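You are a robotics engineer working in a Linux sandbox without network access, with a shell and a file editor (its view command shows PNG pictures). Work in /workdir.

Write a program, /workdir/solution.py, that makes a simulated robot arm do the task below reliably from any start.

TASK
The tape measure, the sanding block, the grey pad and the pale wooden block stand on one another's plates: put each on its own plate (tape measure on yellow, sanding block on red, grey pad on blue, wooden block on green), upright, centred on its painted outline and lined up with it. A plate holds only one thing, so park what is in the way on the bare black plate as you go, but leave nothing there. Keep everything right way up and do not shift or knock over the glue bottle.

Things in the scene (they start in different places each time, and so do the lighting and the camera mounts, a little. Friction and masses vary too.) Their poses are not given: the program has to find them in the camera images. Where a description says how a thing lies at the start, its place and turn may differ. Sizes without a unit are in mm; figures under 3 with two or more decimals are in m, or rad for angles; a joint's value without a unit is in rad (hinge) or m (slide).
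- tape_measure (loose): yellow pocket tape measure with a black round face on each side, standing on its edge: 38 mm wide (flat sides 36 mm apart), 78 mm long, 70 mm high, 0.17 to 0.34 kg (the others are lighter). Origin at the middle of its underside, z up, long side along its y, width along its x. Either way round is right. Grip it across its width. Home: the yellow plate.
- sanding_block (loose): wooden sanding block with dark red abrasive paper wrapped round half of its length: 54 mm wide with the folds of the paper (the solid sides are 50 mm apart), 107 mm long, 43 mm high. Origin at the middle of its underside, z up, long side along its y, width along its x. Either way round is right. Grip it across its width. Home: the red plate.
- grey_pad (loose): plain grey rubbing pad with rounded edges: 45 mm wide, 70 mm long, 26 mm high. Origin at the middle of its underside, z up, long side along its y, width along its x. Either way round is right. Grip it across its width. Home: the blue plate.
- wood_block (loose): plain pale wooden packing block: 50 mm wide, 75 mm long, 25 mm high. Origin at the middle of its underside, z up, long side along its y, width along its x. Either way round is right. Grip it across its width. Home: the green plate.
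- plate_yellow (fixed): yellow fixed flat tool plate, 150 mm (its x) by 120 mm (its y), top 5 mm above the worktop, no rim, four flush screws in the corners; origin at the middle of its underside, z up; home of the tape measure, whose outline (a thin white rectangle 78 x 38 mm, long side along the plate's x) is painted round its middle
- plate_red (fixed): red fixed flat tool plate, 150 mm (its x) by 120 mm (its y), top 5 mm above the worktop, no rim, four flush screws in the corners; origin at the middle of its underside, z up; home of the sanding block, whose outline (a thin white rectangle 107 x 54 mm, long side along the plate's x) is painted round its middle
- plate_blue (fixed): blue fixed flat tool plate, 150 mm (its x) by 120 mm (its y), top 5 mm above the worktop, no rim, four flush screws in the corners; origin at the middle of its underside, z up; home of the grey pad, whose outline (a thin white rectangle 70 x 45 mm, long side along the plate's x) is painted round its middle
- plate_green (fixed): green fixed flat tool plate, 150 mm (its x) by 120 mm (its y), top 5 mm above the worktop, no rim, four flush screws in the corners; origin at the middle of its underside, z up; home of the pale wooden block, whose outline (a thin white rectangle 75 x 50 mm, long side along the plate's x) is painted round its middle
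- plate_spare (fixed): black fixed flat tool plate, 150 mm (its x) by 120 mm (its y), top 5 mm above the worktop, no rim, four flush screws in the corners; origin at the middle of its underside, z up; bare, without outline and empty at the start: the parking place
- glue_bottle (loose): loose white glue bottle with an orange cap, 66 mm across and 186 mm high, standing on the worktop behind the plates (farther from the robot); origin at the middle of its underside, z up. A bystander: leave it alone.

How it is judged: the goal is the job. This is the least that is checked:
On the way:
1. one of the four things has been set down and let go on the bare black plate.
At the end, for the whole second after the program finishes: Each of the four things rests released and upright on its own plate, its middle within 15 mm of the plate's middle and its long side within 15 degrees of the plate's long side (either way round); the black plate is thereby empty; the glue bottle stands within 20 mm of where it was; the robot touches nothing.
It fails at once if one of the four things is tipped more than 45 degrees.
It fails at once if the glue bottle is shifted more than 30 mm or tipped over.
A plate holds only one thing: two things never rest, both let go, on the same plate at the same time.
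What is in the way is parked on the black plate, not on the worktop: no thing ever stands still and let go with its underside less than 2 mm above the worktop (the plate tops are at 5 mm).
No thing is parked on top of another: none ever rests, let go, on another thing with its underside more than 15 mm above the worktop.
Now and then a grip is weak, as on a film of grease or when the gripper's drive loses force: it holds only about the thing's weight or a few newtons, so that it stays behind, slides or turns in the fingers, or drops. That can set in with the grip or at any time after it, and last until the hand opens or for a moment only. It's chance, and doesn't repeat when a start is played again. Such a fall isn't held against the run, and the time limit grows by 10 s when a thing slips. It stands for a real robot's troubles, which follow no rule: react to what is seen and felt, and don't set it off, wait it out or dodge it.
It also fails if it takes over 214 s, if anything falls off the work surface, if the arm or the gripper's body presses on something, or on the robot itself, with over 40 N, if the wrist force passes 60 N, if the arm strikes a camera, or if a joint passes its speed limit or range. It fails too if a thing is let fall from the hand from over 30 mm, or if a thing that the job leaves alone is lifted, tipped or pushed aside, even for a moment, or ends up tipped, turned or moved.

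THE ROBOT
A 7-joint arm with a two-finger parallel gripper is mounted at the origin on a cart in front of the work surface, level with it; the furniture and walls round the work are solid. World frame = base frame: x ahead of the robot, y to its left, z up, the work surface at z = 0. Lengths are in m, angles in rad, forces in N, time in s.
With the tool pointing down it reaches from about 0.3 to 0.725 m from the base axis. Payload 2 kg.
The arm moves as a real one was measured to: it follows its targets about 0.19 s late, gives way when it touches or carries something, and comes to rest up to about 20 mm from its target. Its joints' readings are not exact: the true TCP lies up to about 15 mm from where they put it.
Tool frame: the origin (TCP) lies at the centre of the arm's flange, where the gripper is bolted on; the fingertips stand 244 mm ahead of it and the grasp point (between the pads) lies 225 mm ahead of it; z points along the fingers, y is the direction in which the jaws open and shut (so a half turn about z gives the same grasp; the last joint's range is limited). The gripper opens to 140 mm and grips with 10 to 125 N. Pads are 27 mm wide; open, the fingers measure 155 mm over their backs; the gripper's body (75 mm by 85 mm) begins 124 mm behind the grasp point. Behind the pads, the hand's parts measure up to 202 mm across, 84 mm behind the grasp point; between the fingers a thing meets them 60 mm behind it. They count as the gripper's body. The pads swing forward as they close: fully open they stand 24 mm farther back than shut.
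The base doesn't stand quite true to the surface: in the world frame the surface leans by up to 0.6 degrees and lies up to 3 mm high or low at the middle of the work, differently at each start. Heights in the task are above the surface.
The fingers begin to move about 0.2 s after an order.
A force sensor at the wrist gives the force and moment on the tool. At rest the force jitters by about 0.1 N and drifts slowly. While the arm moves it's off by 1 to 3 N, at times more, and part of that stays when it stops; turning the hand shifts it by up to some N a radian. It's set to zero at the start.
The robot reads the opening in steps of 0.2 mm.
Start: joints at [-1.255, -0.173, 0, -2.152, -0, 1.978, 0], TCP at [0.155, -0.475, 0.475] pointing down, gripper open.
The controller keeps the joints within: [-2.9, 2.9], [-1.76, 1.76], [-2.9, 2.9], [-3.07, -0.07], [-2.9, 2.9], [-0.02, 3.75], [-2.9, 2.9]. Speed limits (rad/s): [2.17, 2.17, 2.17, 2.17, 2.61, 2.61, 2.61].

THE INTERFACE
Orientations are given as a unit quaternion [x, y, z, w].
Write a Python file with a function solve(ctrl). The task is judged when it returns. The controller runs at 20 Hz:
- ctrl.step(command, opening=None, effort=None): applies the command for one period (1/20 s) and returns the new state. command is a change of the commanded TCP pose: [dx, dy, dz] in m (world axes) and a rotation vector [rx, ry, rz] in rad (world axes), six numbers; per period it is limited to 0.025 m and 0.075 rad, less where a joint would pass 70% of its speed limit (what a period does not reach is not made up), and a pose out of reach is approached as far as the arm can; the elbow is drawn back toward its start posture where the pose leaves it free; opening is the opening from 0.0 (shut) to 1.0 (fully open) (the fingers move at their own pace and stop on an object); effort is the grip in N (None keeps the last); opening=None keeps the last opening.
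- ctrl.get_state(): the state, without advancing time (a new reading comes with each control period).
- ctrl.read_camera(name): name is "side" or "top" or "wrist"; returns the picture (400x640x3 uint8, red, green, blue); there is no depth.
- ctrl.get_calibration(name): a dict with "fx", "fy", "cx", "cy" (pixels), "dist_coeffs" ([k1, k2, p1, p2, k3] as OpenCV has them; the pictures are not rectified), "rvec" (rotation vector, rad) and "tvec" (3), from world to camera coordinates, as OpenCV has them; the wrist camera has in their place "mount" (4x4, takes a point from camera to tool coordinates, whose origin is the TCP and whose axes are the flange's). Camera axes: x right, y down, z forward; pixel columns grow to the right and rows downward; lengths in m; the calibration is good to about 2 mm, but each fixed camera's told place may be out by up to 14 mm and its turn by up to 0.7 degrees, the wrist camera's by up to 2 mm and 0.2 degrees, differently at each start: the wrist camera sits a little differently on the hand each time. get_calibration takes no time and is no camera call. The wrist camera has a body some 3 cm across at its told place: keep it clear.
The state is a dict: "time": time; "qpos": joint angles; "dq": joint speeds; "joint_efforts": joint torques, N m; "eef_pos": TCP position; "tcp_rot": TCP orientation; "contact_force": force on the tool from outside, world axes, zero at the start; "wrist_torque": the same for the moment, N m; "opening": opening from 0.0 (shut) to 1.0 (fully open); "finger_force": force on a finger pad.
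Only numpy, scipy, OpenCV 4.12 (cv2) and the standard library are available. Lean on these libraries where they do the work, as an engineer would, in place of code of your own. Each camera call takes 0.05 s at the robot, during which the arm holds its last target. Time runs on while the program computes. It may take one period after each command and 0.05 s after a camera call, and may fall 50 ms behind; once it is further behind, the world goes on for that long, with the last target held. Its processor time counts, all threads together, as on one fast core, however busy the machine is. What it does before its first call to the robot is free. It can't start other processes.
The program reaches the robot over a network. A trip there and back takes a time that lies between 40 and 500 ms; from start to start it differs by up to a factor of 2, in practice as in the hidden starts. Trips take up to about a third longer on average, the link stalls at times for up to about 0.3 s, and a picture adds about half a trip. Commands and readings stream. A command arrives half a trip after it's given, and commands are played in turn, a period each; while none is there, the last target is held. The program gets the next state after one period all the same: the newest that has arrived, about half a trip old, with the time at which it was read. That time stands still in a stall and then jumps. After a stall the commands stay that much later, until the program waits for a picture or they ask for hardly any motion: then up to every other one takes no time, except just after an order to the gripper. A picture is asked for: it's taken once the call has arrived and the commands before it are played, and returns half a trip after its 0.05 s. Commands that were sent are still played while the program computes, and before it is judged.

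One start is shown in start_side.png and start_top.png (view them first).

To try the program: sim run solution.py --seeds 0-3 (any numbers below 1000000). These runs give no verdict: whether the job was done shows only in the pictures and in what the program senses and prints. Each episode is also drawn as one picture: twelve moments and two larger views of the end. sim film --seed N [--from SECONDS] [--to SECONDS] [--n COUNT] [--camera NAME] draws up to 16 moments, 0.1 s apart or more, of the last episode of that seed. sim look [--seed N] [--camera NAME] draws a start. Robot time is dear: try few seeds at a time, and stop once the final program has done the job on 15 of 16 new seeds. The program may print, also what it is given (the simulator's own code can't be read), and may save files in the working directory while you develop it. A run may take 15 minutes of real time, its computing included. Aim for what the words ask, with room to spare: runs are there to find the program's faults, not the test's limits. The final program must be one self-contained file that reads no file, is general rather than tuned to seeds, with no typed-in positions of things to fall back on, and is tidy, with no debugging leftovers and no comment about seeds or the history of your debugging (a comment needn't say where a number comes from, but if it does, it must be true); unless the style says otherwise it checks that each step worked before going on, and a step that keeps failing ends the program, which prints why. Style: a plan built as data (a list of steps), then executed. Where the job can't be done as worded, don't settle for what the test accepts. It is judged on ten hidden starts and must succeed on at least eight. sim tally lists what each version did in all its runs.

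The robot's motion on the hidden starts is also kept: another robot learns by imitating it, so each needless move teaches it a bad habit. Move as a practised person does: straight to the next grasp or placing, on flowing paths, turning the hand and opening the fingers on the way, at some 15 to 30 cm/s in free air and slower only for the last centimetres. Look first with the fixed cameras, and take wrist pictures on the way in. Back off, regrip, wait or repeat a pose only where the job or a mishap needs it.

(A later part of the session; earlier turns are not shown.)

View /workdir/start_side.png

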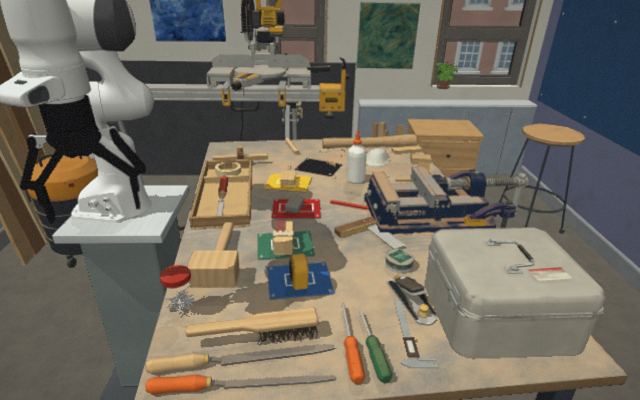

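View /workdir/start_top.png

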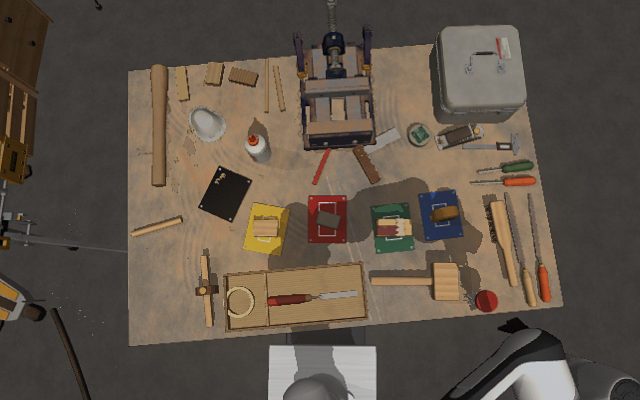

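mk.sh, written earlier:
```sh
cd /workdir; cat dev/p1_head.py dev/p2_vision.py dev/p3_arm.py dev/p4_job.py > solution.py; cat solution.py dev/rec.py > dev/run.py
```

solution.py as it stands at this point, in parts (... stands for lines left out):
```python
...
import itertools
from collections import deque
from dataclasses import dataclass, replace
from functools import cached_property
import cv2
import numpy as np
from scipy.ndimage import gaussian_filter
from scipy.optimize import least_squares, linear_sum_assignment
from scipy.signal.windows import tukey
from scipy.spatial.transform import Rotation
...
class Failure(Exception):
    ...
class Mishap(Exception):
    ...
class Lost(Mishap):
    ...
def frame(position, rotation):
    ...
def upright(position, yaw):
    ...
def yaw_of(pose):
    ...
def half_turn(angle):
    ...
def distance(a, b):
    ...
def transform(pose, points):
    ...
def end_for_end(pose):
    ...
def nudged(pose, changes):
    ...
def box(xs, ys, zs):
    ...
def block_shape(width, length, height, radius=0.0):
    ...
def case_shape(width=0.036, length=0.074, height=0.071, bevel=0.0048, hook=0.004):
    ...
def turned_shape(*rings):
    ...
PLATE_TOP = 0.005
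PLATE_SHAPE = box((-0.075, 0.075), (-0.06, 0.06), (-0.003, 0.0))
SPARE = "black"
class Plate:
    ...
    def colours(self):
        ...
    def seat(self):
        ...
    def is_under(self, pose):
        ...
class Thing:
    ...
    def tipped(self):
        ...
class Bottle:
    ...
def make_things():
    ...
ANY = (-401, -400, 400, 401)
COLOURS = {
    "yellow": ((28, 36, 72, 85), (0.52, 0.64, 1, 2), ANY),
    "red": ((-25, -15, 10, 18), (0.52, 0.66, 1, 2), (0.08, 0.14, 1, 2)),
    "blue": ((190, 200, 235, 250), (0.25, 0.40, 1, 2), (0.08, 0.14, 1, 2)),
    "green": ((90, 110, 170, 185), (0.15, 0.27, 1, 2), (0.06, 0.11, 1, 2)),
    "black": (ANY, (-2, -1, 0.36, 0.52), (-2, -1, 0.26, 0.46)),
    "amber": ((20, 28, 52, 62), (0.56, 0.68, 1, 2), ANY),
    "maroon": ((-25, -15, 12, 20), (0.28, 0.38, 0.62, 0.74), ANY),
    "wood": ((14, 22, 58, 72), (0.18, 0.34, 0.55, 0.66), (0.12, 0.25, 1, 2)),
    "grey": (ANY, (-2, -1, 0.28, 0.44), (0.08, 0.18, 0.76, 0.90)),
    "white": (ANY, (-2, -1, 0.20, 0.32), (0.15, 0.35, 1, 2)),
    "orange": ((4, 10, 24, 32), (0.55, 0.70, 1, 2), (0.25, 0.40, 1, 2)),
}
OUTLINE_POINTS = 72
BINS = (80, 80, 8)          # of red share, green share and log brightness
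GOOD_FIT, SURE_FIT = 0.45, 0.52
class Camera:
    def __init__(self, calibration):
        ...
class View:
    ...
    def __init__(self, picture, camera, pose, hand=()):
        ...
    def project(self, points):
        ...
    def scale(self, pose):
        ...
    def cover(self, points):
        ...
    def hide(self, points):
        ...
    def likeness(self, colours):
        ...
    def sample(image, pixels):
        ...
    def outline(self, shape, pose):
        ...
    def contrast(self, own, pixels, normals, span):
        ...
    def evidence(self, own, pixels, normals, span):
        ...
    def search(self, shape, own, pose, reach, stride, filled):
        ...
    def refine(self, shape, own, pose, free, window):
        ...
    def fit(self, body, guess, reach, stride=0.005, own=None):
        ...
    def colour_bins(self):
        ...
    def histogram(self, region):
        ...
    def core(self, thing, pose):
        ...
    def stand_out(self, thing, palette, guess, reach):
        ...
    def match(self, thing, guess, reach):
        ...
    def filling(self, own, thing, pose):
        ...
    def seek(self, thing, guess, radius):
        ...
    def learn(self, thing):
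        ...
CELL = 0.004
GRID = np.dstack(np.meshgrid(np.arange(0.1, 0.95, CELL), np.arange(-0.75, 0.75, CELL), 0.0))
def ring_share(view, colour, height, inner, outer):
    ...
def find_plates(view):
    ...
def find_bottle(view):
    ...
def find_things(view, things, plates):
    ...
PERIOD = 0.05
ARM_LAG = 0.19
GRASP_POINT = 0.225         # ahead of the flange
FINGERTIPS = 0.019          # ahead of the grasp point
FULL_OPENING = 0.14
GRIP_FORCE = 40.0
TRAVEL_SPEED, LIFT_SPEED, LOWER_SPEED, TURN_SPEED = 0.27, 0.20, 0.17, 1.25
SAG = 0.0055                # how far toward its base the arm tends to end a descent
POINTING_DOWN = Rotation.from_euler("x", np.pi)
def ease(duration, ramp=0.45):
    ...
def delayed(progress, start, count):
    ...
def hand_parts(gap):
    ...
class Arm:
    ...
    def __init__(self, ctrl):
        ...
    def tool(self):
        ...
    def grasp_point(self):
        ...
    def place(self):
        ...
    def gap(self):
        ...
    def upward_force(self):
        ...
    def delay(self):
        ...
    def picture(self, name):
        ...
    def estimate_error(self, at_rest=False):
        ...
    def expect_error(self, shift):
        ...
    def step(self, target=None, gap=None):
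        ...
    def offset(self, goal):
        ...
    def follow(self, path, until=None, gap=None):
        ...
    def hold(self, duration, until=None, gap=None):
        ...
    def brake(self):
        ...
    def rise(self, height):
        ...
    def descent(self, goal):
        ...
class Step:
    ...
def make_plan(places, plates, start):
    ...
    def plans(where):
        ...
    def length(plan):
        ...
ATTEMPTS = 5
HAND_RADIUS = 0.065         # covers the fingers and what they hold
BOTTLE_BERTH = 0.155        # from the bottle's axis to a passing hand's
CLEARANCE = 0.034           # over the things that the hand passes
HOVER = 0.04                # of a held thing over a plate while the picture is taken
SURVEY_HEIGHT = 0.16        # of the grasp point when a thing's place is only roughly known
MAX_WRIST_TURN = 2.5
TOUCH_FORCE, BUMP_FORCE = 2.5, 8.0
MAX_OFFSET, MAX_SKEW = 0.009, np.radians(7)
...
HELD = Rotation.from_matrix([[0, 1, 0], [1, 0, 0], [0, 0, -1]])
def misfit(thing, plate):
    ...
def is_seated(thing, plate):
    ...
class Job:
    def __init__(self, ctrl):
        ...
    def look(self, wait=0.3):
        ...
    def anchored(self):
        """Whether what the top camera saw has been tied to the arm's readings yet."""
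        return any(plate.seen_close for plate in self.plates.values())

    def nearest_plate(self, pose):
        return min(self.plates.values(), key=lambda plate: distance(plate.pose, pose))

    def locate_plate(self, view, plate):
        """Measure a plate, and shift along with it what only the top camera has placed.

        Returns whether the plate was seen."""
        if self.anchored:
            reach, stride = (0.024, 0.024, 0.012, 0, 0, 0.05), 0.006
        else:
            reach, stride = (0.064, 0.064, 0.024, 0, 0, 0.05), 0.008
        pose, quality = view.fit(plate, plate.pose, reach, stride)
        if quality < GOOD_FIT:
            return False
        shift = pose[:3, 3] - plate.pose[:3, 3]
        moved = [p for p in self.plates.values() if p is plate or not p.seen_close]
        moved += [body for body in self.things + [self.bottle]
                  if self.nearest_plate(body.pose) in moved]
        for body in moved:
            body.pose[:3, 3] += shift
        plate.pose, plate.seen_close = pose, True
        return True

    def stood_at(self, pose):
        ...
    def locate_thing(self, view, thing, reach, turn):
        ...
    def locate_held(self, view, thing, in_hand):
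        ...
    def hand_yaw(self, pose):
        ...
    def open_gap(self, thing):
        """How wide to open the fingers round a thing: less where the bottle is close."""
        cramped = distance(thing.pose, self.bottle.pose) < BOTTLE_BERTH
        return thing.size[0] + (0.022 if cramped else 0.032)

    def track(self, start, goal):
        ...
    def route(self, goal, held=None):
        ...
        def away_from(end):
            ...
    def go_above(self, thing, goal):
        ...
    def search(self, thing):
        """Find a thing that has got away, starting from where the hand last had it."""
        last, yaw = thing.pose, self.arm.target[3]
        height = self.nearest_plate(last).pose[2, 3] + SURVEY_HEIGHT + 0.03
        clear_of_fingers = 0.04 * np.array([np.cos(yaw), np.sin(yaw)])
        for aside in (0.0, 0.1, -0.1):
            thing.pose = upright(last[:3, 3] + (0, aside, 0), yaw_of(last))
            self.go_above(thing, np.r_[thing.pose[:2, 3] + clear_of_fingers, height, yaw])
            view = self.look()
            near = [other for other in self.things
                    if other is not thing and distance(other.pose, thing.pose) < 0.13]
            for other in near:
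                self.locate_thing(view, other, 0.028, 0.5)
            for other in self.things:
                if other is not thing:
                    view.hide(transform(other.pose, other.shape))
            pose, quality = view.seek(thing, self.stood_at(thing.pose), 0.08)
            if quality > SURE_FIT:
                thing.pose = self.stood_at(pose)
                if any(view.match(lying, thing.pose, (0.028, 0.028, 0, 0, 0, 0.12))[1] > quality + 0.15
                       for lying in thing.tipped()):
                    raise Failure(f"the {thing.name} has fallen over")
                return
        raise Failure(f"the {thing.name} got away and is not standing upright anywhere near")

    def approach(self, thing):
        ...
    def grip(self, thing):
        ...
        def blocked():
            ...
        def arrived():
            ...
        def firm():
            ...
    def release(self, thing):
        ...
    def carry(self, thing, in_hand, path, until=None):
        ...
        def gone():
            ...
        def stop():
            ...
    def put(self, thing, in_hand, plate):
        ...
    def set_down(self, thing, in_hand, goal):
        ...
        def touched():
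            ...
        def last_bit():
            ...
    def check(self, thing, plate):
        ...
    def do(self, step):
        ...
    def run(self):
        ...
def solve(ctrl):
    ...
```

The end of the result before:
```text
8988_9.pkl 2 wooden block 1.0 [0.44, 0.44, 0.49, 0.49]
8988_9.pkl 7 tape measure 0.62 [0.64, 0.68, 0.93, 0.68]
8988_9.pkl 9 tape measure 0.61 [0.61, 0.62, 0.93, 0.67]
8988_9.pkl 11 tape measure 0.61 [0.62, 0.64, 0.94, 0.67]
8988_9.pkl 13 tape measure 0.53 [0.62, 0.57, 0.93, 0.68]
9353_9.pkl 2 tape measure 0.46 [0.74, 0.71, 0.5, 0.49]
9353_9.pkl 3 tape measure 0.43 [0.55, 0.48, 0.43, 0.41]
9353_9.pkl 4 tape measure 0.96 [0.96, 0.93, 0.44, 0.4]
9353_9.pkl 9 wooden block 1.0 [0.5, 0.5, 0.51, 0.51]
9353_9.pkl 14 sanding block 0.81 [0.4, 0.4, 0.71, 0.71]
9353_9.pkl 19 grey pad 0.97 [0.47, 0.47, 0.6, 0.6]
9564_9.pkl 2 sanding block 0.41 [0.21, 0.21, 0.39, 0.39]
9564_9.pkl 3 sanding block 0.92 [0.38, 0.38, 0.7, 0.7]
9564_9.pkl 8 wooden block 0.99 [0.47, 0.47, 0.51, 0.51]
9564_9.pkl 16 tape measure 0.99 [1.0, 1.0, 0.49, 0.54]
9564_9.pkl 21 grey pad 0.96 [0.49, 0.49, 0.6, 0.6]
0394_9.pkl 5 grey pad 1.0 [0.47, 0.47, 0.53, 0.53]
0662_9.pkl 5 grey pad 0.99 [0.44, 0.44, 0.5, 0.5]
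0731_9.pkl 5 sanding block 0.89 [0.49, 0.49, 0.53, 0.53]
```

```bash
cd /workdir; python3 - <<'E'
s=open('dev/p4_job.py').read()
s=s.replace('''                if any(view.match(lying, thing.pose, (0.028, 0.028, 0, 0, 0, 0.12))[1] > quality + 0.15
                       for lying in thing.tipped()):
''','''                fallen = max(view.match(lying, thing.pose, (0.028, 0.028, 0, 0, 0, 0.12))[1]
                             for lying in thing.tipped())
                if fallen > max(0.85, quality + 0.15):
''').replace("self.stood_at(thing.pose), 0.08)","self.stood_at(thing.pose), 0.092)")
s=s.replace('''less where the bottle is close."""
        cramped = distance(thing.pose, self.bottle.pose) < BOTTLE_BERTH
''','''less where something stands close."""
        cramped = distance(thing.pose, self.bottle.pose) < BOTTLE_BERTH or self.near(thing, 0.11)
''')
s=s.replace('''            near = [other for other in self.things
                    if other is not thing and distance(other.pose, thing.pose) < 0.13]
            for other in near:
''','''            for other in self.near(thing, 0.13):
''').replace('''            for other in self.things:
                if other is not thing:
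                    view.hide(transform(other.pose, other.shape))
''','''            for other in self.near(thing, 0.25):
                view.hide(transform(other.pose, other.shape))
''')
s=s.replace('''    def locate_plate(''','''    def near(self, thing, radius):
        return [other for other in self.things
                if other is not thing and distance(other.pose, thing.pose) < radius]

    def locate_plate(''')
open('dev/p4_job.py','w').write(s)
E
sh dev/mk.sh; awk 'length>100{print FILENAME": "FNR": "length}' solution.py; cat solution.py | sed -n 1,420p
```

```bash
cd /workdir; sed -n '421,$p' solution.py
```

```text
solution.py: 813: 102
solution.py: 840: 102
"""Put four things back on their own plates, parking on the black plate as needed.

The top camera finds the plates and the things, and a plan (a list of steps) is built from
that. Each step is then carried out with a wrist picture on the way in, and is checked.
Poses are 4x4 matrices in the frame of the arm's readings; units are m, rad, N and s.
"""
import itertools
from collections import deque
from dataclasses import dataclass, replace
from functools import cached_property

import cv2
import numpy as np
from scipy.ndimage import gaussian_filter
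from scipy.optimize import least_squares, linear_sum_assignment
from scipy.signal.windows import tukey
from scipy.spatial.transform import Rotation

cv2.setNumThreads(1)


class Failure(Exception):
    """The job cannot go on."""


class Mishap(Exception):
    """An attempt at a step went wrong; the step may be tried again."""


class Lost(Mishap):
    """A mishap after which the thing has to be searched for."""


# ---------------------------------------------------------------- geometry

def frame(position, rotation):
    pose = np.eye(4)
    pose[:3, :3] = rotation.as_matrix()
    pose[:3, 3] = position
    return pose


def upright(position, yaw):
    return frame(position, Rotation.from_euler("z", yaw))


def yaw_of(pose):
    return np.arctan2(pose[1, 0], pose[0, 0])


def half_turn(angle):
    """The angle folded into +-90 degrees, for what is the same either way round."""
    return (angle + np.pi / 2) % np.pi - np.pi / 2


def distance(a, b):
    """The level distance between two poses."""
    return np.linalg.norm(a[:2, 3] - b[:2, 3])


def transform(pose, points):
    return points @ pose[:3, :3].T + pose[:3, 3]


def end_for_end(pose):
    return pose @ upright((0, 0, 0), np.pi)


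def nudged(pose, changes):
    """The poses made by rows of (shift, rotation vector) in the pose's own axes."""
    changes = np.atleast_2d(changes)
    local = np.tile(np.eye(4), (len(changes), 1, 1))
    local[:, :3, :3] = Rotation.from_rotvec(changes[:, 3:]).as_matrix()
    local[:, :3, 3] = changes[:, :3]
    return pose @ local


def box(xs, ys, zs):
    return np.array(list(itertools.product(xs, ys, zs)), float)


def block_shape(width, length, height, radius=0.0):
    """Points whose convex hull is a block with rounded edges, standing on the origin."""
    ball = box(*[(-1, 0, 1)] * 3)
    ball = ball[ball.any(axis=1)]
    ball *= radius / np.linalg.norm(ball, axis=1, keepdims=True)
    x, y = width / 2 - radius, length / 2 - radius
    core = box((-x, x), (-y, y), (radius, height - radius))
    return np.unique((core[:, None] + ball).reshape(-1, 3), axis=0)


def case_shape(width=0.036, length=0.074, height=0.071, bevel=0.0048, hook=0.004):
    """Points whose convex hull is the tape measure's case: a disc on its edge, square at the
    foot and roundest above the hook, which sticks out at +y."""
    turn = np.linspace(0, 2 * np.pi, 32, endpoint=False)
    cos, sin = np.cos(turn), np.sin(turn)
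    roundness = np.where(sin <= 0, 0.33, np.where(cos > 0, 1.1, 0.7))
    y, z = (np.sign(c) * np.abs(c) ** roundness for c in (cos, sin))
    rings = [(width / 2 - bevel, 0.0), (width / 2, bevel)]
    return np.vstack([np.c_[np.full(len(y), side * x), y * (length / 2 - inset) - hook / 2,
                            z * (height / 2 - inset) + height / 2]
                      for x, inset in rings for side in (-1, 1)])


def turned_shape(*rings):
    """Points whose convex hull is a round body with these (radius, height) rings."""
    turn = np.linspace(0, 2 * np.pi, 20, endpoint=False)
    return np.vstack([np.c_[radius * np.cos(turn), radius * np.sin(turn), np.full(len(turn), z)]
                      for radius, z in rings])


# ---------------------------------------------------------------- the scene

PLATE_TOP = 0.005
PLATE_SHAPE = box((-0.075, 0.075), (-0.06, 0.06), (-0.003, 0.0))
SPARE = "black"


@dataclass(eq=False)
class Plate:
    name: str
    pose: np.ndarray = None     # middle of its top face, x along its long side
    seen_close: bool = False    # whether the pose comes from the wrist camera
    shape = PLATE_SHAPE

    @property
    def colours(self):
        return (self.name,)

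    @property
    def seat(self):
        """The pose of a thing that stands centred and lined up on this plate."""
        return self.pose @ upright((0, 0, 0), np.pi / 2)

    def is_under(self, pose):
        local = transform(np.linalg.inv(self.pose), pose[:3, 3])
        return bool(np.all(np.abs(local[:2]) < self.shape.max(axis=0)[:2]))


@dataclass(eq=False)
class Thing:
    name: str
    home: str
    size: tuple                 # width between the gripped sides, length, height
    shape: np.ndarray
    colours: tuple              # the first one tells it from the other things
    grasp_height: float         # of the grasp point above its underside
    ends_differ: bool = False
    pose: np.ndarray = None     # middle of its underside, y along its long side
    palette: np.ndarray = None  # histogram of its colours, learnt from wrist pictures

    def tipped(self):
        """Copies of it as it would lie on either side or either end."""
        for axis, angle in itertools.product("xy", (np.pi / 2, -np.pi / 2)):
            shape = Rotation.from_euler(axis, angle).apply(self.shape)
            low, high = shape.min(axis=0), shape.max(axis=0)
            yield replace(self, shape=shape - np.r_[(low + high)[:2] / 2, low[2]])


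@dataclass
class Bottle:
    pose: np.ndarray = None
    shape = turned_shape((0.033, 0.0), (0.033, 0.125), (0.016, 0.16))
    colours = ("white", "orange")


def make_things():
    tape, sander = (0.036, 0.078, 0.070), (0.050, 0.107, 0.043)
    pad, wood = (0.045, 0.070, 0.026), (0.050, 0.075, 0.025)
    return [
        Thing("tape measure", "yellow", tape, case_shape(), ("amber", "black"), 0.042,
              ends_differ=True),
        Thing("sanding block", "red", sander, block_shape(0.051, 0.107, 0.042),
              ("maroon", "wood"), 0.030),
        Thing("grey pad", "blue", pad, block_shape(*pad, 0.005), ("grey",), 0.026),
        Thing("wooden block", "green", wood, block_shape(*wood), ("wood",), 0.025),
    ]


# ---------------------------------------------------------------- vision

# Hue (degrees), saturation and value (0..1) as (none below, full from, full to, none above).
ANY = (-401, -400, 400, 401)
COLOURS = {
    "yellow": ((28, 36, 72, 85), (0.52, 0.64, 1, 2), ANY),
    "red": ((-25, -15, 10, 18), (0.52, 0.66, 1, 2), (0.08, 0.14, 1, 2)),
    "blue": ((190, 200, 235, 250), (0.25, 0.40, 1, 2), (0.08, 0.14, 1, 2)),
    "green": ((90, 110, 170, 185), (0.15, 0.27, 1, 2), (0.06, 0.11, 1, 2)),
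    "black": (ANY, (-2, -1, 0.36, 0.52), (-2, -1, 0.26, 0.46)),
    "amber": ((20, 28, 52, 62), (0.56, 0.68, 1, 2), ANY),
    "maroon": ((-25, -15, 12, 20), (0.28, 0.38, 0.62, 0.74), ANY),
    "wood": ((14, 22, 58, 72), (0.18, 0.34, 0.55, 0.66), (0.12, 0.25, 1, 2)),
    "grey": (ANY, (-2, -1, 0.28, 0.44), (0.08, 0.18, 0.76, 0.90)),
    "white": (ANY, (-2, -1, 0.20, 0.32), (0.15, 0.35, 1, 2)),
    "orange": ((4, 10, 24, 32), (0.55, 0.70, 1, 2), (0.25, 0.40, 1, 2)),
}
OUTLINE_POINTS = 72
BINS = (80, 80, 8)          # of red share, green share and log brightness
GOOD_FIT, SURE_FIT = 0.45, 0.52


class Camera:
    def __init__(self, calibration):
        c = calibration
        self.matrix = np.array([[c["fx"], 0, c["cx"]], [0, c["fy"], c["cy"]], [0, 0, 1]])
        self.maps = cv2.initUndistortRectifyMap(self.matrix, np.asarray(c["dist_coeffs"]), None,
                                                self.matrix, (640, 400), cv2.CV_16SC2)
        if "mount" in c:
            self.pose = np.asarray(c["mount"])      # in the tool frame
        else:
            self.pose = np.linalg.inv(frame(c["tvec"], Rotation.from_rotvec(c["rvec"])))


class View:
    """An undistorted picture, and the fitting of known shapes to the edges in it."""

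    def __init__(self, picture, camera, pose, hand=()):
        self.picture = cv2.remap(picture, *camera.maps, cv2.INTER_LINEAR,
                                 borderMode=cv2.BORDER_REPLICATE)
        self.projection = camera.matrix @ np.linalg.inv(pose)[:3]
        self.origin = pose[:3, 3]
        self.focal = camera.matrix[0, 0]
        smooth = cv2.GaussianBlur(self.picture, (0, 0), 0.7)
        self.hsv = cv2.split(cv2.cvtColor(smooth, cv2.COLOR_RGB2HSV))
        # Chromaticity and a little log brightness, so that shadows make only weak edges.
        red, green, blue = cv2.split(smooth.astype(np.float32) + 10)
        total = red + green + blue
        self.features = cv2.merge([red / total, green / total, blue / total,
                                   0.12 * cv2.log(total)])
        self.visible = np.ones(picture.shape[:2], np.float32)
        for points in hand:
            self.hide(points)
        dark = cv2.dilate((self.hsv[2] < 75).astype(np.uint8), np.ones((7, 7)))
        self.visible[dark == 0] = 1     # the hand is black

    def project(self, points):
        pixels = transform(self.projection, points)
        return pixels[..., :2] / pixels[..., 2:]

    def scale(self, pose):
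        """Pixels per metre at this pose."""
        return self.focal / np.linalg.norm(pose[:3, 3] - self.origin)

    def cover(self, points):
        """A mask of the part of the picture covered by the hull of these points."""
        hull = cv2.convexHull(self.project(points).round().astype(np.int32))
        return cv2.fillConvexPoly(np.zeros(self.visible.shape, np.uint8), hull, 1)

    def hide(self, points):
        self.visible[self.cover(points) > 0] = 0

    def likeness(self, colours):
        """How well (0..1) each pixel matches one of the named colours."""
        levels = np.arange(256)
        scales = ((levels * 2 + 60) % 360 - 60, levels / 255, levels / 255)
        maps = []
        for colour in colours:
            h, s, v = (cv2.LUT(channel, np.interp(scale, band, (0, 1, 1, 0)).astype(np.float32))
                       for channel, scale, band in zip(self.hsv, scales, COLOURS[colour]))
            maps.append(h * s * v)
        return np.maximum.reduce(maps)

    @staticmethod
    def sample(image, pixels):
        return cv2.remap(image, pixels.astype(np.float32), None, cv2.INTER_LINEAR)

    def outline(self, shape, pose):
        """Evenly spread points of the shape on its silhouette, and their outward normals."""
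        pixels = self.project(transform(pose, shape))
        hull = cv2.convexHull(pixels.astype(np.float32), returnPoints=False).ravel()
        hull = np.r_[hull, hull[0]]
        sides = np.diff(pixels[hull], axis=0)
        lengths = np.linalg.norm(sides, axis=1)
        run = np.r_[0, np.cumsum(lengths)]
        at = (np.arange(OUTLINE_POINTS) + 0.5) * run[-1] / OUTLINE_POINTS
        points = np.column_stack([np.interp(at, run, c) for c in shape[hull].T])
        side = np.searchsorted(run, at) - 1
        return points, sides[side, ::-1] * (1, -1) / lengths[side, None]

    def contrast(self, own, pixels, normals, span):
        inner, outer = pixels - span * normals, pixels + span * normals
        jump = self.sample(self.features, inner) - self.sample(self.features, outer)
        drop = np.maximum(self.sample(own, inner) - self.sample(own, outer), 0)
        return np.sqrt(np.einsum("...i,...i", jump, jump) + (0.1 * drop) ** 2)

    def evidence(self, own, pixels, normals, span):
        """How much (0..1) each place looks like an edge with the colours `own` inside it."""
        contrast = self.contrast(own, pixels, normals, span)
        inside = self.sample(own, pixels - (span + 1) * normals)
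        outside = self.sample(own, pixels + (span + 1) * normals)
        return (contrast / (contrast + 0.05) * (0.1 + 0.9 * inside) * (1 - 0.6 * outside)
                * self.sample(self.visible, pixels))

    def search(self, shape, own, pose, reach, stride, filled):
        """The best pose on a grid, within `reach` of `pose` along and about its own axes.

        `filled` is the weight given to the inside of the silhouette having the right colours."""
        counts = np.ceil(np.asarray(reach) / np.repeat((stride, 0.12), 3) - 1e-9).astype(int)
        axes = [np.linspace(-r, r, 2 * n + 1) for r, n in zip(reach, counts)]
        shifts = box(*axes[:3]) @ pose[:3, :3].T @ self.projection[:, :3].T
        span = max(1.0, 0.7 * stride * self.scale(pose))
        best = (-1.0, None)
        for turn in box(*axes[3:]):
            turned = nudged(pose, np.r_[0, 0, 0, turn])[0]
            points, normals = self.outline(shape, turned)
            pixels = (transform(self.projection, transform(turned, points))
                      + shifts[:, None]).astype(np.float32)
            pixels = pixels[..., :2] / pixels[..., 2:]
            within = 0.6 * pixels[:, ::4] + 0.4 * pixels.mean(axis=1, keepdims=True)
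            scores = (self.evidence(own, pixels, normals.astype(np.float32), span).mean(axis=1)
                      + filled * self.sample(own, within).mean(axis=1))
            if scores.max() > best[0]:
                best = (scores.max(), np.r_[box(*axes[:3])[scores.argmax()], turn])
        return nudged(pose, best[1])[0]

    def refine(self, shape, own, pose, free, window):
        """Pull the silhouette onto edges up to `window` pixels away.

        Returns the pose and the share of the silhouette in sight that lies on an edge."""
        points, normals = self.outline(shape, pose)
        pixels = self.project(transform(pose, points))
        offsets = np.arange(-window, window + 0.1, 0.25)
        trial = pixels + offsets[:, None, None] * normals
        evidence = self.evidence(own, trial, normals, 1.5)
        peak = (evidence * self.contrast(own, trial, normals, 1.0)).argmax(axis=0)
        weight = evidence[peak, np.arange(len(peak))]
        in_sight = self.sample(self.visible, trial).min(axis=0) > 0.5
        if in_sight.sum() < OUTLINE_POINTS / 6:
            return pose, 0.0
        # One unit of the fit's parameters is 1 mm or 0.01 rad.
        units = np.diag(np.repeat((0.001, 0.01), 3))[free]
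        slopes = np.column_stack([
            ((self.project(transform(moved, points)) - pixels) * normals).sum(axis=1)
            for moved in nudged(pose, units)])
        rows = np.vstack([slopes * (weight * in_sight)[:, None], 0.03 * np.eye(len(units))])
        wanted = np.r_[offsets[peak] * weight * in_sight, np.zeros(len(units))]
        change = least_squares(lambda x: rows @ x - wanted, np.zeros(len(units)),
                               lambda x: rows.copy(), loss="cauchy", f_scale=0.6, max_nfev=12).x
        leeway = max(2.0, 0.002 * self.scale(pose))
        on_edge = (np.abs(slopes @ change - offsets[peak]) < leeway) & (weight > 0.12)
        return nudged(pose, change @ units)[0], on_edge[in_sight].mean()

    def fit(self, body, guess, reach, stride=0.005, own=None):
        """Find a body near `guess`. Returns its pose and the fit's quality (0..1).

        `reach` says how far off the guess may be, along and about the body's own axes."""
        own = self.likeness(body.colours) if own is None else own
        pose = self.search(body.shape, own, guess, reach, stride, 0.3 * isinstance(body, Thing))
        for slack in (stride, 0.0035):
            pose, quality = self.refine(body.shape, own, pose, np.flatnonzero(reach),
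                                        max(2.0, slack * self.scale(pose)))
        return pose, quality

    @cached_property
    def colour_bins(self):
        red, green, _, light = cv2.split(self.features)
        levels = (red * 100 - 5, green * 100 - 5, light * 22 - 11)
        return np.ravel_multi_index([level.astype(np.intp) for level in levels], BINS, mode="clip")

    def histogram(self, region):
        counts = np.bincount(self.colour_bins[region & (self.visible > 0)], minlength=np.prod(BINS))
        return gaussian_filter(counts.reshape(BINS) / max(counts.sum(), 1), (0.8, 0.8, 0.7)).ravel()

    def core(self, thing, pose):
        """A mask of the pixels that lie well inside a thing's silhouette."""
        return cv2.erode(self.cover(transform(pose, thing.shape)), np.ones((9, 9))) > 0

    def stand_out(self, thing, palette, guess, reach):
        """How much (0..1) each pixel belongs to the palette rather than to the surroundings."""
        away = cv2.distanceTransform(1 - self.cover(transform(guess, thing.shape)), cv2.DIST_L2, 3)
        around = self.histogram((away > 1) & (away < (max(reach[:3]) + 0.015) * self.scale(guess)))
        doubt = 0.002
        return ((palette[self.colour_bins] + doubt * self.likeness(thing.colours))
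                / (palette + around + doubt)[self.colour_bins]).astype(np.float32)

    def match(self, thing, guess, reach):
        """Like fit for a good guess, but telling the thing from its surroundings by the colours
        both are seen to have, which also works where they are much alike."""
        palette = self.histogram(self.core(thing, guess))
        if thing.palette is not None:
            palette = (palette + thing.palette) / 2
        own = self.stand_out(thing, palette, guess, reach)
        pose, quality = self.fit(thing, guess, reach, 0.004, own)
        if thing.ends_differ:
            other_pose, other_quality = self.fit(thing, end_for_end(guess), reach, 0.004, own)
            if other_quality > quality + 0.04:
                pose, quality = other_pose, other_quality
        return pose, min(quality, self.filling(own, thing, pose))

    def filling(self, own, thing, pose):
        """The most that a fit is worth, going by how much of its inside has the right colours."""
        core = self.core(thing, pose)
        return 1.6 * (own[core] * self.visible[core]).mean() if core.any() else 0.0

    def seek(self, thing, guess, radius):
        """Find a thing standing any way round within `radius` of the guess, by the colours it
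        was seen to have or by those it is known to have. Returns its pose and the quality."""
        reach = (radius, radius, 0, 0, 0, np.pi / 2)
        maps = [self.likeness(thing.colours)]
        if thing.palette is not None:
            maps.append(self.stand_out(thing, thing.palette, guess, reach))
        found = []
        for own in maps:
            rough, _ = self.fit(thing, guess, reach, 0.004, own)
            pose, quality = self.match(thing, rough, (0.008, 0.008, 0, 0, 0, 0.06))
            found.append((pose, min(quality, self.filling(np.max(maps, axis=0), thing, pose))))
        return max(found, key=lambda result: result[1])

    def learn(self, thing):
        """Add the colours that a thing shows here to its palette."""
        seen = self.histogram(self.core(thing, thing.pose))
        thing.palette = seen if thing.palette is None else (2 * thing.palette + seen) / 3


CELL = 0.004
GRID = np.dstack(np.meshgrid(np.arange(0.1, 0.95, CELL), np.arange(-0.75, 0.75, CELL), 0.0))


def ring_share(view, colour, height, inner, outer):
    """For each grid point, how much of a level ring round it at this height has the colour."""
```

```text
    axis = np.arange(-round(outer / CELL), round(outer / CELL) + 1) * CELL
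    radius = np.hypot(*np.meshgrid(axis, axis))
    ring = ((radius >= inner) & (radius <= outer)).astype(np.float32)
    likeness = view.sample(view.likeness((colour,)), view.project(GRID + (0, 0, height)))
    return cv2.filter2D(likeness, -1, ring / ring.sum())


def find_plates(view):
    """The five plates in a top view: the likeliest patch of each colour within reach."""
    x, y = GRID[..., 0], GRID[..., 1]
    reachable = (np.hypot(x, y) > 0.3) & (np.hypot(x, y) < 0.76) & (x > 0.25)
    plates = {}
    for name in ("yellow", "red", "blue", "green", SPARE):
        response = (ring_share(view, name, PLATE_TOP, 0.035, 0.07)
                    - ring_share(view, name, PLATE_TOP, 0.095, 0.12))
        middle = GRID.reshape(-1, 3)[(response * reachable).argmax()] + (0, 0, PLATE_TOP)
        plate = plates[name] = Plate(name)
        plate.pose, quality = view.fit(plate, upright(middle, 0),
                                       (0.024, 0.024, 0, 0, 0, np.pi / 2), 0.006)
        if quality < GOOD_FIT:
            raise Failure(f"the {name} plate was not found")
    return plates


def find_bottle(view):
    """The glue bottle in a top view: an orange cap on white shoulders."""
    response = (ring_share(view, "orange", 0.165, 0.0, 0.012)
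                * ring_share(view, "white", 0.13, 0.018, 0.03))
    bottle = Bottle()
    bottle.pose, quality = view.fit(bottle, upright(GRID.reshape(-1, 3)[response.argmax()], 0),
                                    (0.01, 0.01, 0, 0, 0, 0))
    if quality < GOOD_FIT / 2:
        raise Failure("the glue bottle was not found")
    return bottle


def find_things(view, things, plates):
    """Locate the things in a top view. Returns the plate on which each one stands."""
    taken = [plate for plate in plates.values() if plate.name != SPARE]
    patch = box(np.linspace(-0.03, 0.03, 15), np.linspace(-0.045, 0.045, 21), (0.03,))
    bare = [view.likeness(plate.colours) for plate in taken]
    shares = np.zeros((len(things), len(taken)))
    for i, thing in enumerate(things):
        likeness = view.likeness(thing.colours[:1])
        for j, plate in enumerate(taken):
            if plate.name != thing.home:
                pixels = view.project(transform(plate.pose, patch))[None]
                shares[i, j] = view.sample(likeness * (1 - bare[j]), pixels).mean()
    places = {}
    for i, j in zip(*linear_sum_assignment(np.sqrt(shares), maximize=True)):
        thing, plate = things[i], taken[j]
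        thing.pose, quality = view.fit(thing, plate.pose, (0.03, 0.03, 0, 0, 0, np.pi / 2))
        if quality < GOOD_FIT:
            raise Failure(f"the {thing.name} was not found")
        places[thing] = plate
    return places


# ---------------------------------------------------------------- the arm

PERIOD = 0.05
ARM_LAG = 0.19
GRASP_POINT = 0.225         # ahead of the flange
FINGERTIPS = 0.019          # ahead of the grasp point
FULL_OPENING = 0.14
GRIP_FORCE = 40.0
TRAVEL_SPEED, LIFT_SPEED, LOWER_SPEED, TURN_SPEED = 0.27, 0.20, 0.17, 1.25
SAG = 0.0055                # how far toward its base the arm tends to end a descent
POINTING_DOWN = Rotation.from_euler("x", np.pi)


def ease(duration, ramp=0.45):
    """Progress from 0 to 1, one value a period, for a move that takes `duration` at full speed."""
    total = duration + ramp if duration > ramp else 2 * np.sqrt(duration * ramp)
    count = max(2, int(np.ceil(total / PERIOD)))
    speed = tukey(count + 1, min(1.0, 2 * ramp / (count * PERIOD)))
    progress = np.cumsum(speed[1:] + speed[:-1])
    return progress / progress[-1]


def delayed(progress, start, count):
    """The progress begun `start` periods late, over `count` periods."""
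    return np.r_[np.zeros(start), progress, np.ones(count)][:count]


def hand_parts(gap):
    """Convex parts, in the tool frame, that cover the hand as the wrist camera sees it."""
    inner = gap / 2 - 0.0015
    tip = GRASP_POINT + FINGERTIPS + 0.002 - 0.024 * (gap / FULL_OPENING) ** 2
    pad = box((-0.016, 0.016), (inner, inner + 0.016), (tip - 0.07, tip))
    links = np.vstack([box((-0.02, 0.02), (inner + 0.008, inner + 0.04), (tip - 0.06,)),
                       box((-0.02, 0.02), (0.008, 0.1), (0.1,))])
    palm = box((-0.018, 0.018), (-0.06, 0.06), (0.09, 0.1))
    return [pad, links, pad * (1, -1, 1), links * (1, -1, 1), palm]


class Arm:
    """Steers the grasp point along paths of (x, y, z, yaw), with the hand pointing down.

    The arm comes to rest off its target, so that error is estimated and taken off."""

    def __init__(self, ctrl):
        self.ctrl = ctrl
        self.state = ctrl.get_state()
        self.target = self.place
        self.velocity = np.zeros(4)
        self.sent = (np.array(self.state["eef_pos"]), Rotation.from_quat(self.state["tcp_rot"]))
        self.error = np.zeros(6)    # shift of the grasp point and rotation vector
        self.in_contact = False     # the error is not estimated while the hand touches down
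        self.trips = []
        self.history = deque([np.r_[self.state["time"], self.target, self.error]], maxlen=40)

    @property
    def tool(self):
        return frame(self.state["eef_pos"], Rotation.from_quat(self.state["tcp_rot"]))

    @property
    def grasp_point(self):
        return transform(self.tool, np.array([0, 0, GRASP_POINT]))

    @property
    def place(self):
        """The measured (x, y, z, yaw), with the yaw as the last joint is wound."""
        joints = self.state["qpos"]
        rough = joints[0] + joints[2] - joints[6]
        return np.r_[self.grasp_point, rough + half_turn(yaw_of(self.tool) - rough)]

    @property
    def gap(self):
        return self.state["opening"] * FULL_OPENING

    @property
    def upward_force(self):
        return self.state["contact_force"][2]

    @property
    def delay(self):
        """Time from giving a command to reading that the arm has followed it."""
        return np.median(self.trips) + ARM_LAG

    def picture(self, name):
        before = self.state["time"]
        picture = self.ctrl.read_camera(name)
        self.state = self.ctrl.get_state()
        self.trips.append(self.state["time"] - before - PERIOD)
        self.history.append(np.r_[self.state["time"], self.history[-1][1:]])
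        return picture

    def estimate_error(self, at_rest=False):
        """Compare the reading with the command it answers, where the arm was moving slowly."""
        history = np.array(self.history)
        then = self.state["time"] - self.delay + np.array([0.0, -0.25, 0.1])
        past = np.column_stack([np.interp(then, history[:, 0], c) for c in history[:, 1:].T])
        target, allowed_for = past[0, :4], past[0, 4:]
        turn = (Rotation.from_quat(self.state["tcp_rot"])
                * (Rotation.from_euler("z", target[3]) * POINTING_DOWN).inv())
        error = np.r_[self.grasp_point - target[:3], turn.as_rotvec()] + allowed_for
        moved = np.abs(past[2, :4] - past[1, :4])
        level = np.hypot(*moved[:2])
        haste = np.array([level / 0.012, level / 0.012, moved[2] / 0.008, 0, 0, moved[3] / 0.06])
        gain = np.array([0.15, 0.15, 0.15, 0.04, 0.04, 0.12]) / (1 + haste ** 3)
        if at_rest:
            gain = 0.8
        limit = np.repeat((0.03, 0.08), 3)
        self.error = np.clip(self.error + gain * (error - self.error), -limit, limit)

    def expect_error(self, shift):
        """Allow for a level change of the error before the readings show it."""
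        self.error[:2] += shift
        for entry in self.history:
            entry[5:7] += shift

    def step(self, target=None, gap=None):
        """One period toward a target (by default the last one), with the fingers set to `gap`."""
        target = self.target if target is None else np.array(target, float)
        self.velocity, self.target = (target - self.target) / PERIOD, target
        if not self.in_contact:
            self.estimate_error()
        rotation = (Rotation.from_rotvec(-self.error[3:]) * Rotation.from_euler("z", target[3])
                    * POINTING_DOWN)
        position = target[:3] - self.error[:3] - rotation.apply((0, 0, GRASP_POINT))
        command = np.r_[position - self.sent[0], (rotation * self.sent[1].inv()).as_rotvec()]
        self.sent = (position, rotation)
        self.history.append(np.r_[self.state["time"], target, self.error])
        self.state = self.ctrl.step(command, effort=GRIP_FORCE,
                                    opening=None if gap is None else gap / FULL_OPENING)

    def offset(self, goal):
        """Where the grasp point is from a goal: along the pads, across them, and up."""
        return Rotation.from_euler("z", -goal[3]).apply(self.grasp_point - goal[:3])

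    def follow(self, path, until=None, gap=None):
        """Follow a path. Stops early and returns True if `until()` comes true."""
        for target in path:
            self.step(target, gap)
            if until and until():
                return True
        return False

    def hold(self, duration, until=None, gap=None):
        return self.follow([self.target] * int(np.ceil(duration / PERIOD)), until, gap)

    def brake(self):
        coast = np.cumsum(np.linspace(0.8, 0, 5)) * PERIOD
        self.follow(self.target + np.outer(coast, self.velocity))

    def rise(self, height):
        """A path straight up to `height`."""
        climb = max(0.0, height - self.target[2])
        return self.target + np.outer(ease(climb / LIFT_SPEED), (0, 0, climb, 0))

    def descent(self, goal):
        """A path down to the goal that is lined up with it by half way."""
        change = goal - self.target
        down = ease(abs(change[2]) / LOWER_SPEED, ramp=0.5)
        across = ease(max(np.hypot(*change[:2]) / LOWER_SPEED, abs(change[3]) / TURN_SPEED), 0.4)
        start = max(0, len(across) - len(down) // 2)
        count = start + len(down)
        down, across = delayed(down, start, count), delayed(across, 0, count)
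        path = self.target + np.c_[across, across, down, across] * change
        inward = -goal[:2] / np.linalg.norm(goal[:2])
        sag = (SAG - self.error[:2] @ inward) * inward * min(1.0, abs(change[2]) / 0.02)
        for target, share in zip(path, np.diff(down, prepend=0)):
            self.expect_error(share * sag)
            yield target


# ---------------------------------------------------------------- the plan

@dataclass
class Step:
    """Move a thing onto a plate."""
    thing: Thing
    plate: Plate


def make_plan(places, plates, start):
    """The shortest list of steps that takes every thing home.

    A thing goes home as soon as its plate is free; when none can, one is parked."""
    def plans(where):
        astray = [thing for thing in where if where[thing].name != thing.home]
        if not astray:
            yield []
        steps = [Step(thing, plates[thing.home]) for thing in astray
                 if plates[thing.home] not in where.values()]
        for step in steps or [Step(thing, plates[SPARE]) for thing in astray]:
            for rest in plans({**where, step.thing: step.plate}):
                yield [step] + rest

    def length(plan):
        where, stops = dict(places), [start]
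        for step in plan:
            stops += [where[step.thing].pose[:3, 3], step.plate.pose[:3, 3]]
            where[step.thing] = step.plate
        return np.linalg.norm(np.diff(stops, axis=0), axis=1).sum()

    return min(plans(places), key=length)


# ---------------------------------------------------------------- carrying it out

ATTEMPTS = 5
HAND_RADIUS = 0.065         # covers the fingers and what they hold
BOTTLE_BERTH = 0.155        # from the bottle's axis to a passing hand's
CLEARANCE = 0.034           # over the things that the hand passes
HOVER = 0.04                # of a held thing over a plate while the picture is taken
SURVEY_HEIGHT = 0.16        # of the grasp point when a thing's place is only roughly known
MAX_WRIST_TURN = 2.5
TOUCH_FORCE, BUMP_FORCE = 2.5, 8.0
MAX_OFFSET, MAX_SKEW = 0.009, np.radians(7)
# A held thing's axes in the tool frame: long side along the pads, upright under the hand.
HELD = Rotation.from_matrix([[0, 1, 0], [1, 0, 0], [0, 0, -1]])


def misfit(thing, plate):
    """How far a thing is from the middle of a plate, and from being lined up with it."""
    return (distance(thing.pose, plate.pose),
            abs(half_turn(yaw_of(thing.pose) - yaw_of(plate.seat))))


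def is_seated(thing, plate):
    offset, skew = misfit(thing, plate)
    if plate.name == SPARE:
        return offset < 3 * MAX_OFFSET
    return offset < MAX_OFFSET and skew < MAX_SKEW


class Job:
    def __init__(self, ctrl):
        self.cameras = {name: Camera(ctrl.get_calibration(name)) for name in ("top", "wrist")}
        self.things = make_things()
        self.arm = Arm(ctrl)
        top = self.cameras["top"]
        view = View(self.arm.picture("top"), top, top.pose)
        self.plates = find_plates(view)
        self.bottle = find_bottle(view)
        places = find_things(view, self.things, self.plates)
        self.plan = make_plan(places, self.plates, self.arm.grasp_point)

    # -- seeing

    def look(self, wait=0.3):
        """A wrist picture, taken `wait` after the last command so that the arm has caught up."""
        arm, camera = self.arm, self.cameras["wrist"]
        arm.hold(wait)
        picture = arm.picture("wrist")
        if not arm.in_contact:
            arm.estimate_error(at_rest=True)
        return View(picture, camera, arm.tool @ camera.pose,
                    [transform(arm.tool, part) for part in hand_parts(arm.gap)])

    @property
    def anchored(self):
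        """Whether what the top camera saw has been tied to the arm's readings yet."""
        return any(plate.seen_close for plate in self.plates.values())

    def nearest_plate(self, pose):
        return min(self.plates.values(), key=lambda plate: distance(plate.pose, pose))

    def near(self, thing, radius):
        return [other for other in self.things
                if other is not thing and distance(other.pose, thing.pose) < radius]

    def locate_plate(self, view, plate):
        """Measure a plate, and shift along with it what only the top camera has placed.

        Returns whether the plate was seen."""
        if self.anchored:
            reach, stride = (0.024, 0.024, 0.012, 0, 0, 0.05), 0.006
        else:
            reach, stride = (0.064, 0.064, 0.024, 0, 0, 0.05), 0.008
        pose, quality = view.fit(plate, plate.pose, reach, stride)
        if quality < GOOD_FIT:
            return False
        shift = pose[:3, 3] - plate.pose[:3, 3]
        moved = [p for p in self.plates.values() if p is plate or not p.seen_close]
        moved += [body for body in self.things + [self.bottle]
                  if self.nearest_plate(body.pose) in moved]
        for body in moved:
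            body.pose[:3, 3] += shift
        plate.pose, plate.seen_close = pose, True
        return True

    def stood_at(self, pose):
        """The upright pose on a plate or the worktop under this pose."""
        plate = self.nearest_plate(pose)
        level = plate.pose[2, 3] - (0 if plate.is_under(pose) else PLATE_TOP / 2)
        return upright(np.r_[pose[:2, 3], level], yaw_of(pose))

    def locate_thing(self, view, thing, reach, turn):
        """Measure a standing thing that is within `reach` and `turn` of where it was thought
        to be. Returns whether it was seen."""
        pose, quality = view.match(thing, self.stood_at(thing.pose), (reach, reach, 0, 0, 0, turn))
        if quality < GOOD_FIT:
            return False
        thing.pose = pose
        view.learn(thing)
        return True

    def locate_held(self, view, thing, in_hand):
        """A held thing's pose in the tool frame, allowing for its having slid or swung."""
        tool = self.arm.tool
        firm, firm_quality = view.match(thing, tool @ in_hand, (0.003, 0.008, 0, 0, 0, 0))
        if firm_quality < 0.85:
            slid, quality = view.match(thing, tool @ in_hand, (0.002, 0.028, 0.028, 0.6, 0, 0))
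            if quality > max(GOOD_FIT, firm_quality) + 0.15:
                if np.linalg.norm((slid - tool @ in_hand)[:3, 3]) > 0.008:
                    print(f"the {thing.name} has shifted in the fingers")
                return np.linalg.inv(tool) @ slid
        return np.linalg.inv(tool) @ firm if firm_quality > GOOD_FIT else in_hand

    # -- moving

    def hand_yaw(self, pose):
        """The hand's yaw for a thing at this pose: the nearest way round that the wrist allows."""
        bearing = np.arctan2(pose[1, 3], pose[0, 3])
        yaws = half_turn(yaw_of(pose) + np.pi / 2) + np.pi * np.arange(-1, 2)
        return min(yaws[np.abs(yaws - bearing) < MAX_WRIST_TURN],
                   key=lambda yaw: abs(yaw - self.arm.target[3]) + 0.5 * abs(yaw - bearing))

    def open_gap(self, thing):
        """How wide to open the fingers round a thing: less where something stands close."""
        cramped = distance(thing.pose, self.bottle.pose) < BOTTLE_BERTH or self.near(thing, 0.11)
        return thing.size[0] + (0.022 if cramped else 0.032)

    def track(self, start, goal):
        """A level curve, bowed toward the robot just enough to keep off the bottle."""
        along = np.linspace(0, 1, 40)[:, None]
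        bottle = self.bottle.pose[:2, 3]
        berth = min(BOTTLE_BERTH, *(np.linalg.norm(end - bottle) - 0.003 for end in (start, goal)))
        chord = goal - start
        abreast = start + chord * np.clip((bottle - start) @ chord / (chord @ chord + 1e-9), 0.1, 0.9)
        for bow in np.arange(0, 0.25, 0.01):
            track = ((1 - along) ** 2 * start + 2 * along * (1 - along) * (abreast - (bow, 0))
                     + along ** 2 * goal)
            if np.linalg.norm(track - bottle, axis=1).min() >= berth:
                break
        return track

    def route(self, goal, held=None):
        """One flowing path to the goal: rising, crossing, turning and sinking overlap as far
        as the things on the way allow."""
        start = self.arm.target
        track = self.track(start[:2], goal[:2])
        run = np.r_[0, np.cumsum(np.linalg.norm(np.diff(track, axis=0), axis=1))]
        across = ease(max(run[-1] / TRAVEL_SPEED, abs(goal[3] - start[3]) / TURN_SPEED))
        level = np.column_stack([np.interp(across * run[-1], run, c) for c in track.T]
                                + [start[3] + across * (goal[3] - start[3])])

        floor = np.full(len(level), self.nearest_plate(upright(goal[:3], 0)).pose[2, 3])
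        for thing in self.things:
            radius = np.hypot(*thing.size[:2]) / 2 + HAND_RADIUS + 0.012
            near = np.linalg.norm(level[:, :2] - thing.pose[:2, 3], axis=1) < radius
            if thing is not held:
                floor[near] = np.maximum(floor[near], thing.pose[2, 3] + thing.size[2])
        floor += held.grasp_height if held else FINGERTIPS
        if held:        # lift first, so as not to drag over a thing that stays behind
            near = np.linalg.norm(level[:, :2] - start[:2], axis=1) < 0.03
            floor[near] = np.maximum(floor[near], start[2] + held.size[2] - held.grasp_height - 0.006)
        top = max(start[2], goal[2], floor.max() + CLEARANCE)
        up, down = (ease((top - end[2]) / LIFT_SPEED) for end in (start, goal))

        def away_from(end):
            return np.abs((level - end[[0, 1, 3]]) * (1, 1, 0.06)).max(axis=1) > 0.003

        between = away_from(start) & away_from(goal)
        needed = floor[between] + CLEARANCE / 2
        count = len(level)
        lead = next(k for k in range(len(up) + 1) if np.all(
            start[2] + (top - start[2]) * delayed(up, 0, k + count)[k:][between] >= needed))
        sink = next(k for k in range(max(0, count - len(down)), count + 1) if np.all(
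            top - (top - goal[2]) * delayed(down, k, count)[between] >= needed))
        total = max(lead + max(count, sink + len(down)), len(up))
        height = (start[2] + (top - start[2]) * delayed(up, 0, total)
                  - (top - goal[2]) * delayed(down, lead + sink, total))
        level = np.vstack([start[[0, 1, 3]]] * lead + [level] + [level[-1]] * total)[:total]
        return np.c_[level[:, :2], height, level[:, 2]]

    def go_above(self, thing, goal):
        """Take the empty hand to a goal over a thing, setting the fingers for it on the way."""
        path = self.route(goal)
        self.arm.follow(path[:len(path) // 2])
        self.arm.follow(path[len(path) // 2:], gap=self.open_gap(thing))

    # -- the parts of a step

    def search(self, thing):
        """Find a thing that has got away, starting from where the hand last had it."""
        last, yaw = thing.pose, self.arm.target[3]
        height = self.nearest_plate(last).pose[2, 3] + SURVEY_HEIGHT + 0.03
        clear_of_fingers = 0.04 * np.array([np.cos(yaw), np.sin(yaw)])
        for aside in (0.0, 0.1, -0.1):
            thing.pose = upright(last[:3, 3] + (0, aside, 0), yaw_of(last))
            self.go_above(thing, np.r_[thing.pose[:2, 3] + clear_of_fingers, height, yaw])
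            view = self.look()
            for other in self.near(thing, 0.13):
                self.locate_thing(view, other, 0.028, 0.5)
            for other in self.near(thing, 0.25):
                view.hide(transform(other.pose, other.shape))
            pose, quality = view.seek(thing, self.stood_at(thing.pose), 0.092)
            if quality > SURE_FIT:
                thing.pose = self.stood_at(pose)
                fallen = max(view.match(lying, thing.pose, (0.028, 0.028, 0, 0, 0, 0.12))[1]
                             for lying in thing.tipped())
                if fallen > max(0.85, quality + 0.15):
                    raise Failure(f"the {thing.name} has fallen over")
                return
        raise Failure(f"the {thing.name} got away and is not standing upright anywhere near")

    def approach(self, thing):
        """Bring the open hand over a thing and measure where it stands."""
        height = thing.size[2] + FINGERTIPS + CLEARANCE if self.anchored else SURVEY_HEIGHT
        self.go_above(thing, np.r_[thing.pose[:3, 3] + (0, 0, height), self.hand_yaw(thing.pose)])
        view, plate = self.look(), self.nearest_plate(thing.pose)
        if plate.is_under(thing.pose) and not self.locate_plate(view, plate) and not self.anchored:
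            raise Mishap(f"the {plate.name} plate was not seen from the hand")
        if not self.locate_thing(view, thing, 0.016, 0.12):
            raise Lost(f"the {thing.name} was not seen where it should stand")

    def grip(self, thing):
        """Lower the fingers round a thing and close them. Returns its pose in the tool frame."""
        arm, width = self.arm, thing.size[0]
        goal = np.r_[thing.pose[:3, 3] + (0, 0, thing.grasp_height), self.hand_yaw(thing.pose)]
        free = arm.upward_force

        def blocked():
            return arm.upward_force > free + BUMP_FORCE and arm.offset(goal)[2] > 0.008

        def arrived():
            return np.all(np.abs(arm.offset(goal)) < (0.008, 0.005, 0.007))

        def firm():
            return arm.state["finger_force"] > GRIP_FORCE / 2

        if not arm.follow(arm.descent(goal), blocked):
            arm.hold(arm.delay + 1.0, lambda: arrived() or blocked())
        if blocked():
            arm.follow(arm.rise(goal[2] + thing.size[2]))
            raise Lost(f"the fingers met something on the way down to the {thing.name}")
        arm.in_contact = True
        arm.hold(arm.delay + 0.8, firm, gap=0.0)
        arm.in_contact = False
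        if not firm() or abs(arm.gap - width) > 0.007:
            problem = (f"no good grip on the {thing.name}: {arm.state['finger_force']:.0f} N "
                       f"at {arm.gap * 1000:.0f} mm")
            self.release(thing)
            raise Mishap(problem)
        stood = np.linalg.inv(arm.tool) @ thing.pose
        in_hand = frame(stood[:3, 3] * (1, 0, 1), HELD)     # the fingers centre and square it
        return in_hand if stood[0, 1] > 0 else end_for_end(in_hand)

    def release(self, thing):
        self.arm.hold(0.45, gap=self.open_gap(thing))

    def carry(self, thing, in_hand, path, until=None):
        """Like Arm.follow, but keeping track of the held thing and noticing if it goes."""
        arm = self.arm

        def gone():
            return arm.gap < thing.size[0] / 2

        def stop():
            if arm.gap > thing.size[0] - 0.005:
                thing.pose = arm.tool @ in_hand
            return gone() or (until is not None and until())

        stopped = arm.follow(path, stop)
        if gone():
            arm.in_contact = False
            arm.brake()
            raise Lost(f"the {thing.name} slipped out of the fingers")
        return stopped

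    def put(self, thing, in_hand, plate):
        """Carry a thing to a plate and stand it on the middle, lined up."""
        arm = self.arm
        above = plate.pose[:3, 3] + (0, 0, thing.grasp_height + HOVER)
        path = self.route(np.r_[above, self.hand_yaw(plate.seat)], thing)
        self.carry(thing, in_hand, [*path, *[path[-1]] * 6])
        view = self.look(wait=0)
        in_hand = self.locate_held(view, thing, in_hand)
        view.hide(transform(arm.tool @ in_hand, thing.shape))
        self.locate_plate(view, plate)

        yaw = self.hand_yaw(plate.seat)
        hand = frame((0, 0, GRASP_POINT), Rotation.from_euler("z", yaw) * POINTING_DOWN)
        middle = transform(hand @ in_hand, np.array([0, 0, thing.size[2] / 2]))
        lowest = transform(hand @ in_hand, thing.shape)[:, 2].min()
        self.set_down(thing, in_hand, np.r_[plate.pose[:3, 3] - (*middle[:2], lowest), yaw])

    def set_down(self, thing, in_hand, goal):
        """Lower a thing until it is felt to stand, which should be with the hand at `goal`."""
        arm = self.arm
        free, pushes = arm.upward_force, [0.0]

        def touched():
            pushes.append(arm.upward_force - free)
            return min(pushes[-2:]) > (TOUCH_FORCE if arm.offset(goal)[2] < 0.012 else BUMP_FORCE)

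        def last_bit():
            """Slowly on down, slower still while the hand is not yet lined up."""
            height = 0.008
            while height > -0.03:
                lined_up = np.hypot(*arm.offset(goal)[:2]) < 0.003
                height -= PERIOD * (0.012 if height > 0 and not lined_up else
                                    0.03 if height > -0.009 else 0.016)
                arm.in_contact = height < -0.002
                yield goal + (0, 0, height, 0)

        path = itertools.chain(arm.descent(goal + (0, 0, 0.008, 0)), last_bit())
        if not self.carry(thing, in_hand, path, touched) and arm.offset(goal)[2] < -0.012:
            raise Failure(f"no plate was felt under the {thing.name}")
        # Stop pressing, or the hand would dip when the fingers open.
        arm.in_contact = True
        arm.step(np.r_[arm.target[:2], arm.grasp_point[2] - 0.002, arm.target[3]],
                 gap=self.open_gap(thing))

    def check(self, thing, plate):
        """Whether a thing just let go stands as it should on the plate."""
        view = self.look(wait=0.35)
        self.arm.in_contact = False
        if self.arm.gap < thing.size[0] + 0.005:
            self.release(thing)
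            view = self.look(wait=0)
        self.locate_plate(view, plate)
        if not self.locate_thing(view, thing, 0.016, 0.06):
            raise Lost(f"the {thing.name} was not seen standing on the {plate.name} plate")
        offset, skew = misfit(thing, plate)
        print(f"the {thing.name} stands on the {plate.name} plate, {offset * 1000:.1f} mm "
              f"and {np.degrees(skew):.1f} degrees off")
        return is_seated(thing, plate)

    def do(self, step):
        """Carry out one step of the plan, trying again after a mishap."""
        thing, plate = step.thing, step.plate
        lost = between_fingers = False
        for _ in range(ATTEMPTS):
            try:
                if lost:
                    self.search(thing)
                if not between_fingers:
                    self.approach(thing)
                self.put(thing, self.grip(thing), plate)
                if self.check(thing, plate):
                    return
                lost, between_fingers = False, True
            except Mishap as mishap:
                print(mishap)
                lost, between_fingers = isinstance(mishap, Lost), False
        raise Failure(f"{ATTEMPTS} tries did not get the {thing.name} onto the {plate.name} plate")

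    def run(self):
        for step in self.plan:
            self.do(step)
        for thing in self.things:       # a falling thing may have knocked one already home
            if not is_seated(thing, self.plates[thing.home]):
                self.do(Step(thing, self.plates[thing.home]))
        self.arm.follow(self.arm.rise(self.arm.target[2] + 0.09))


def solve(ctrl):
    try:
        Job(ctrl).run()
        print("done: all four things are on their own plates")
    except Failure as failure:
        print(f"giving up: {failure}")
```

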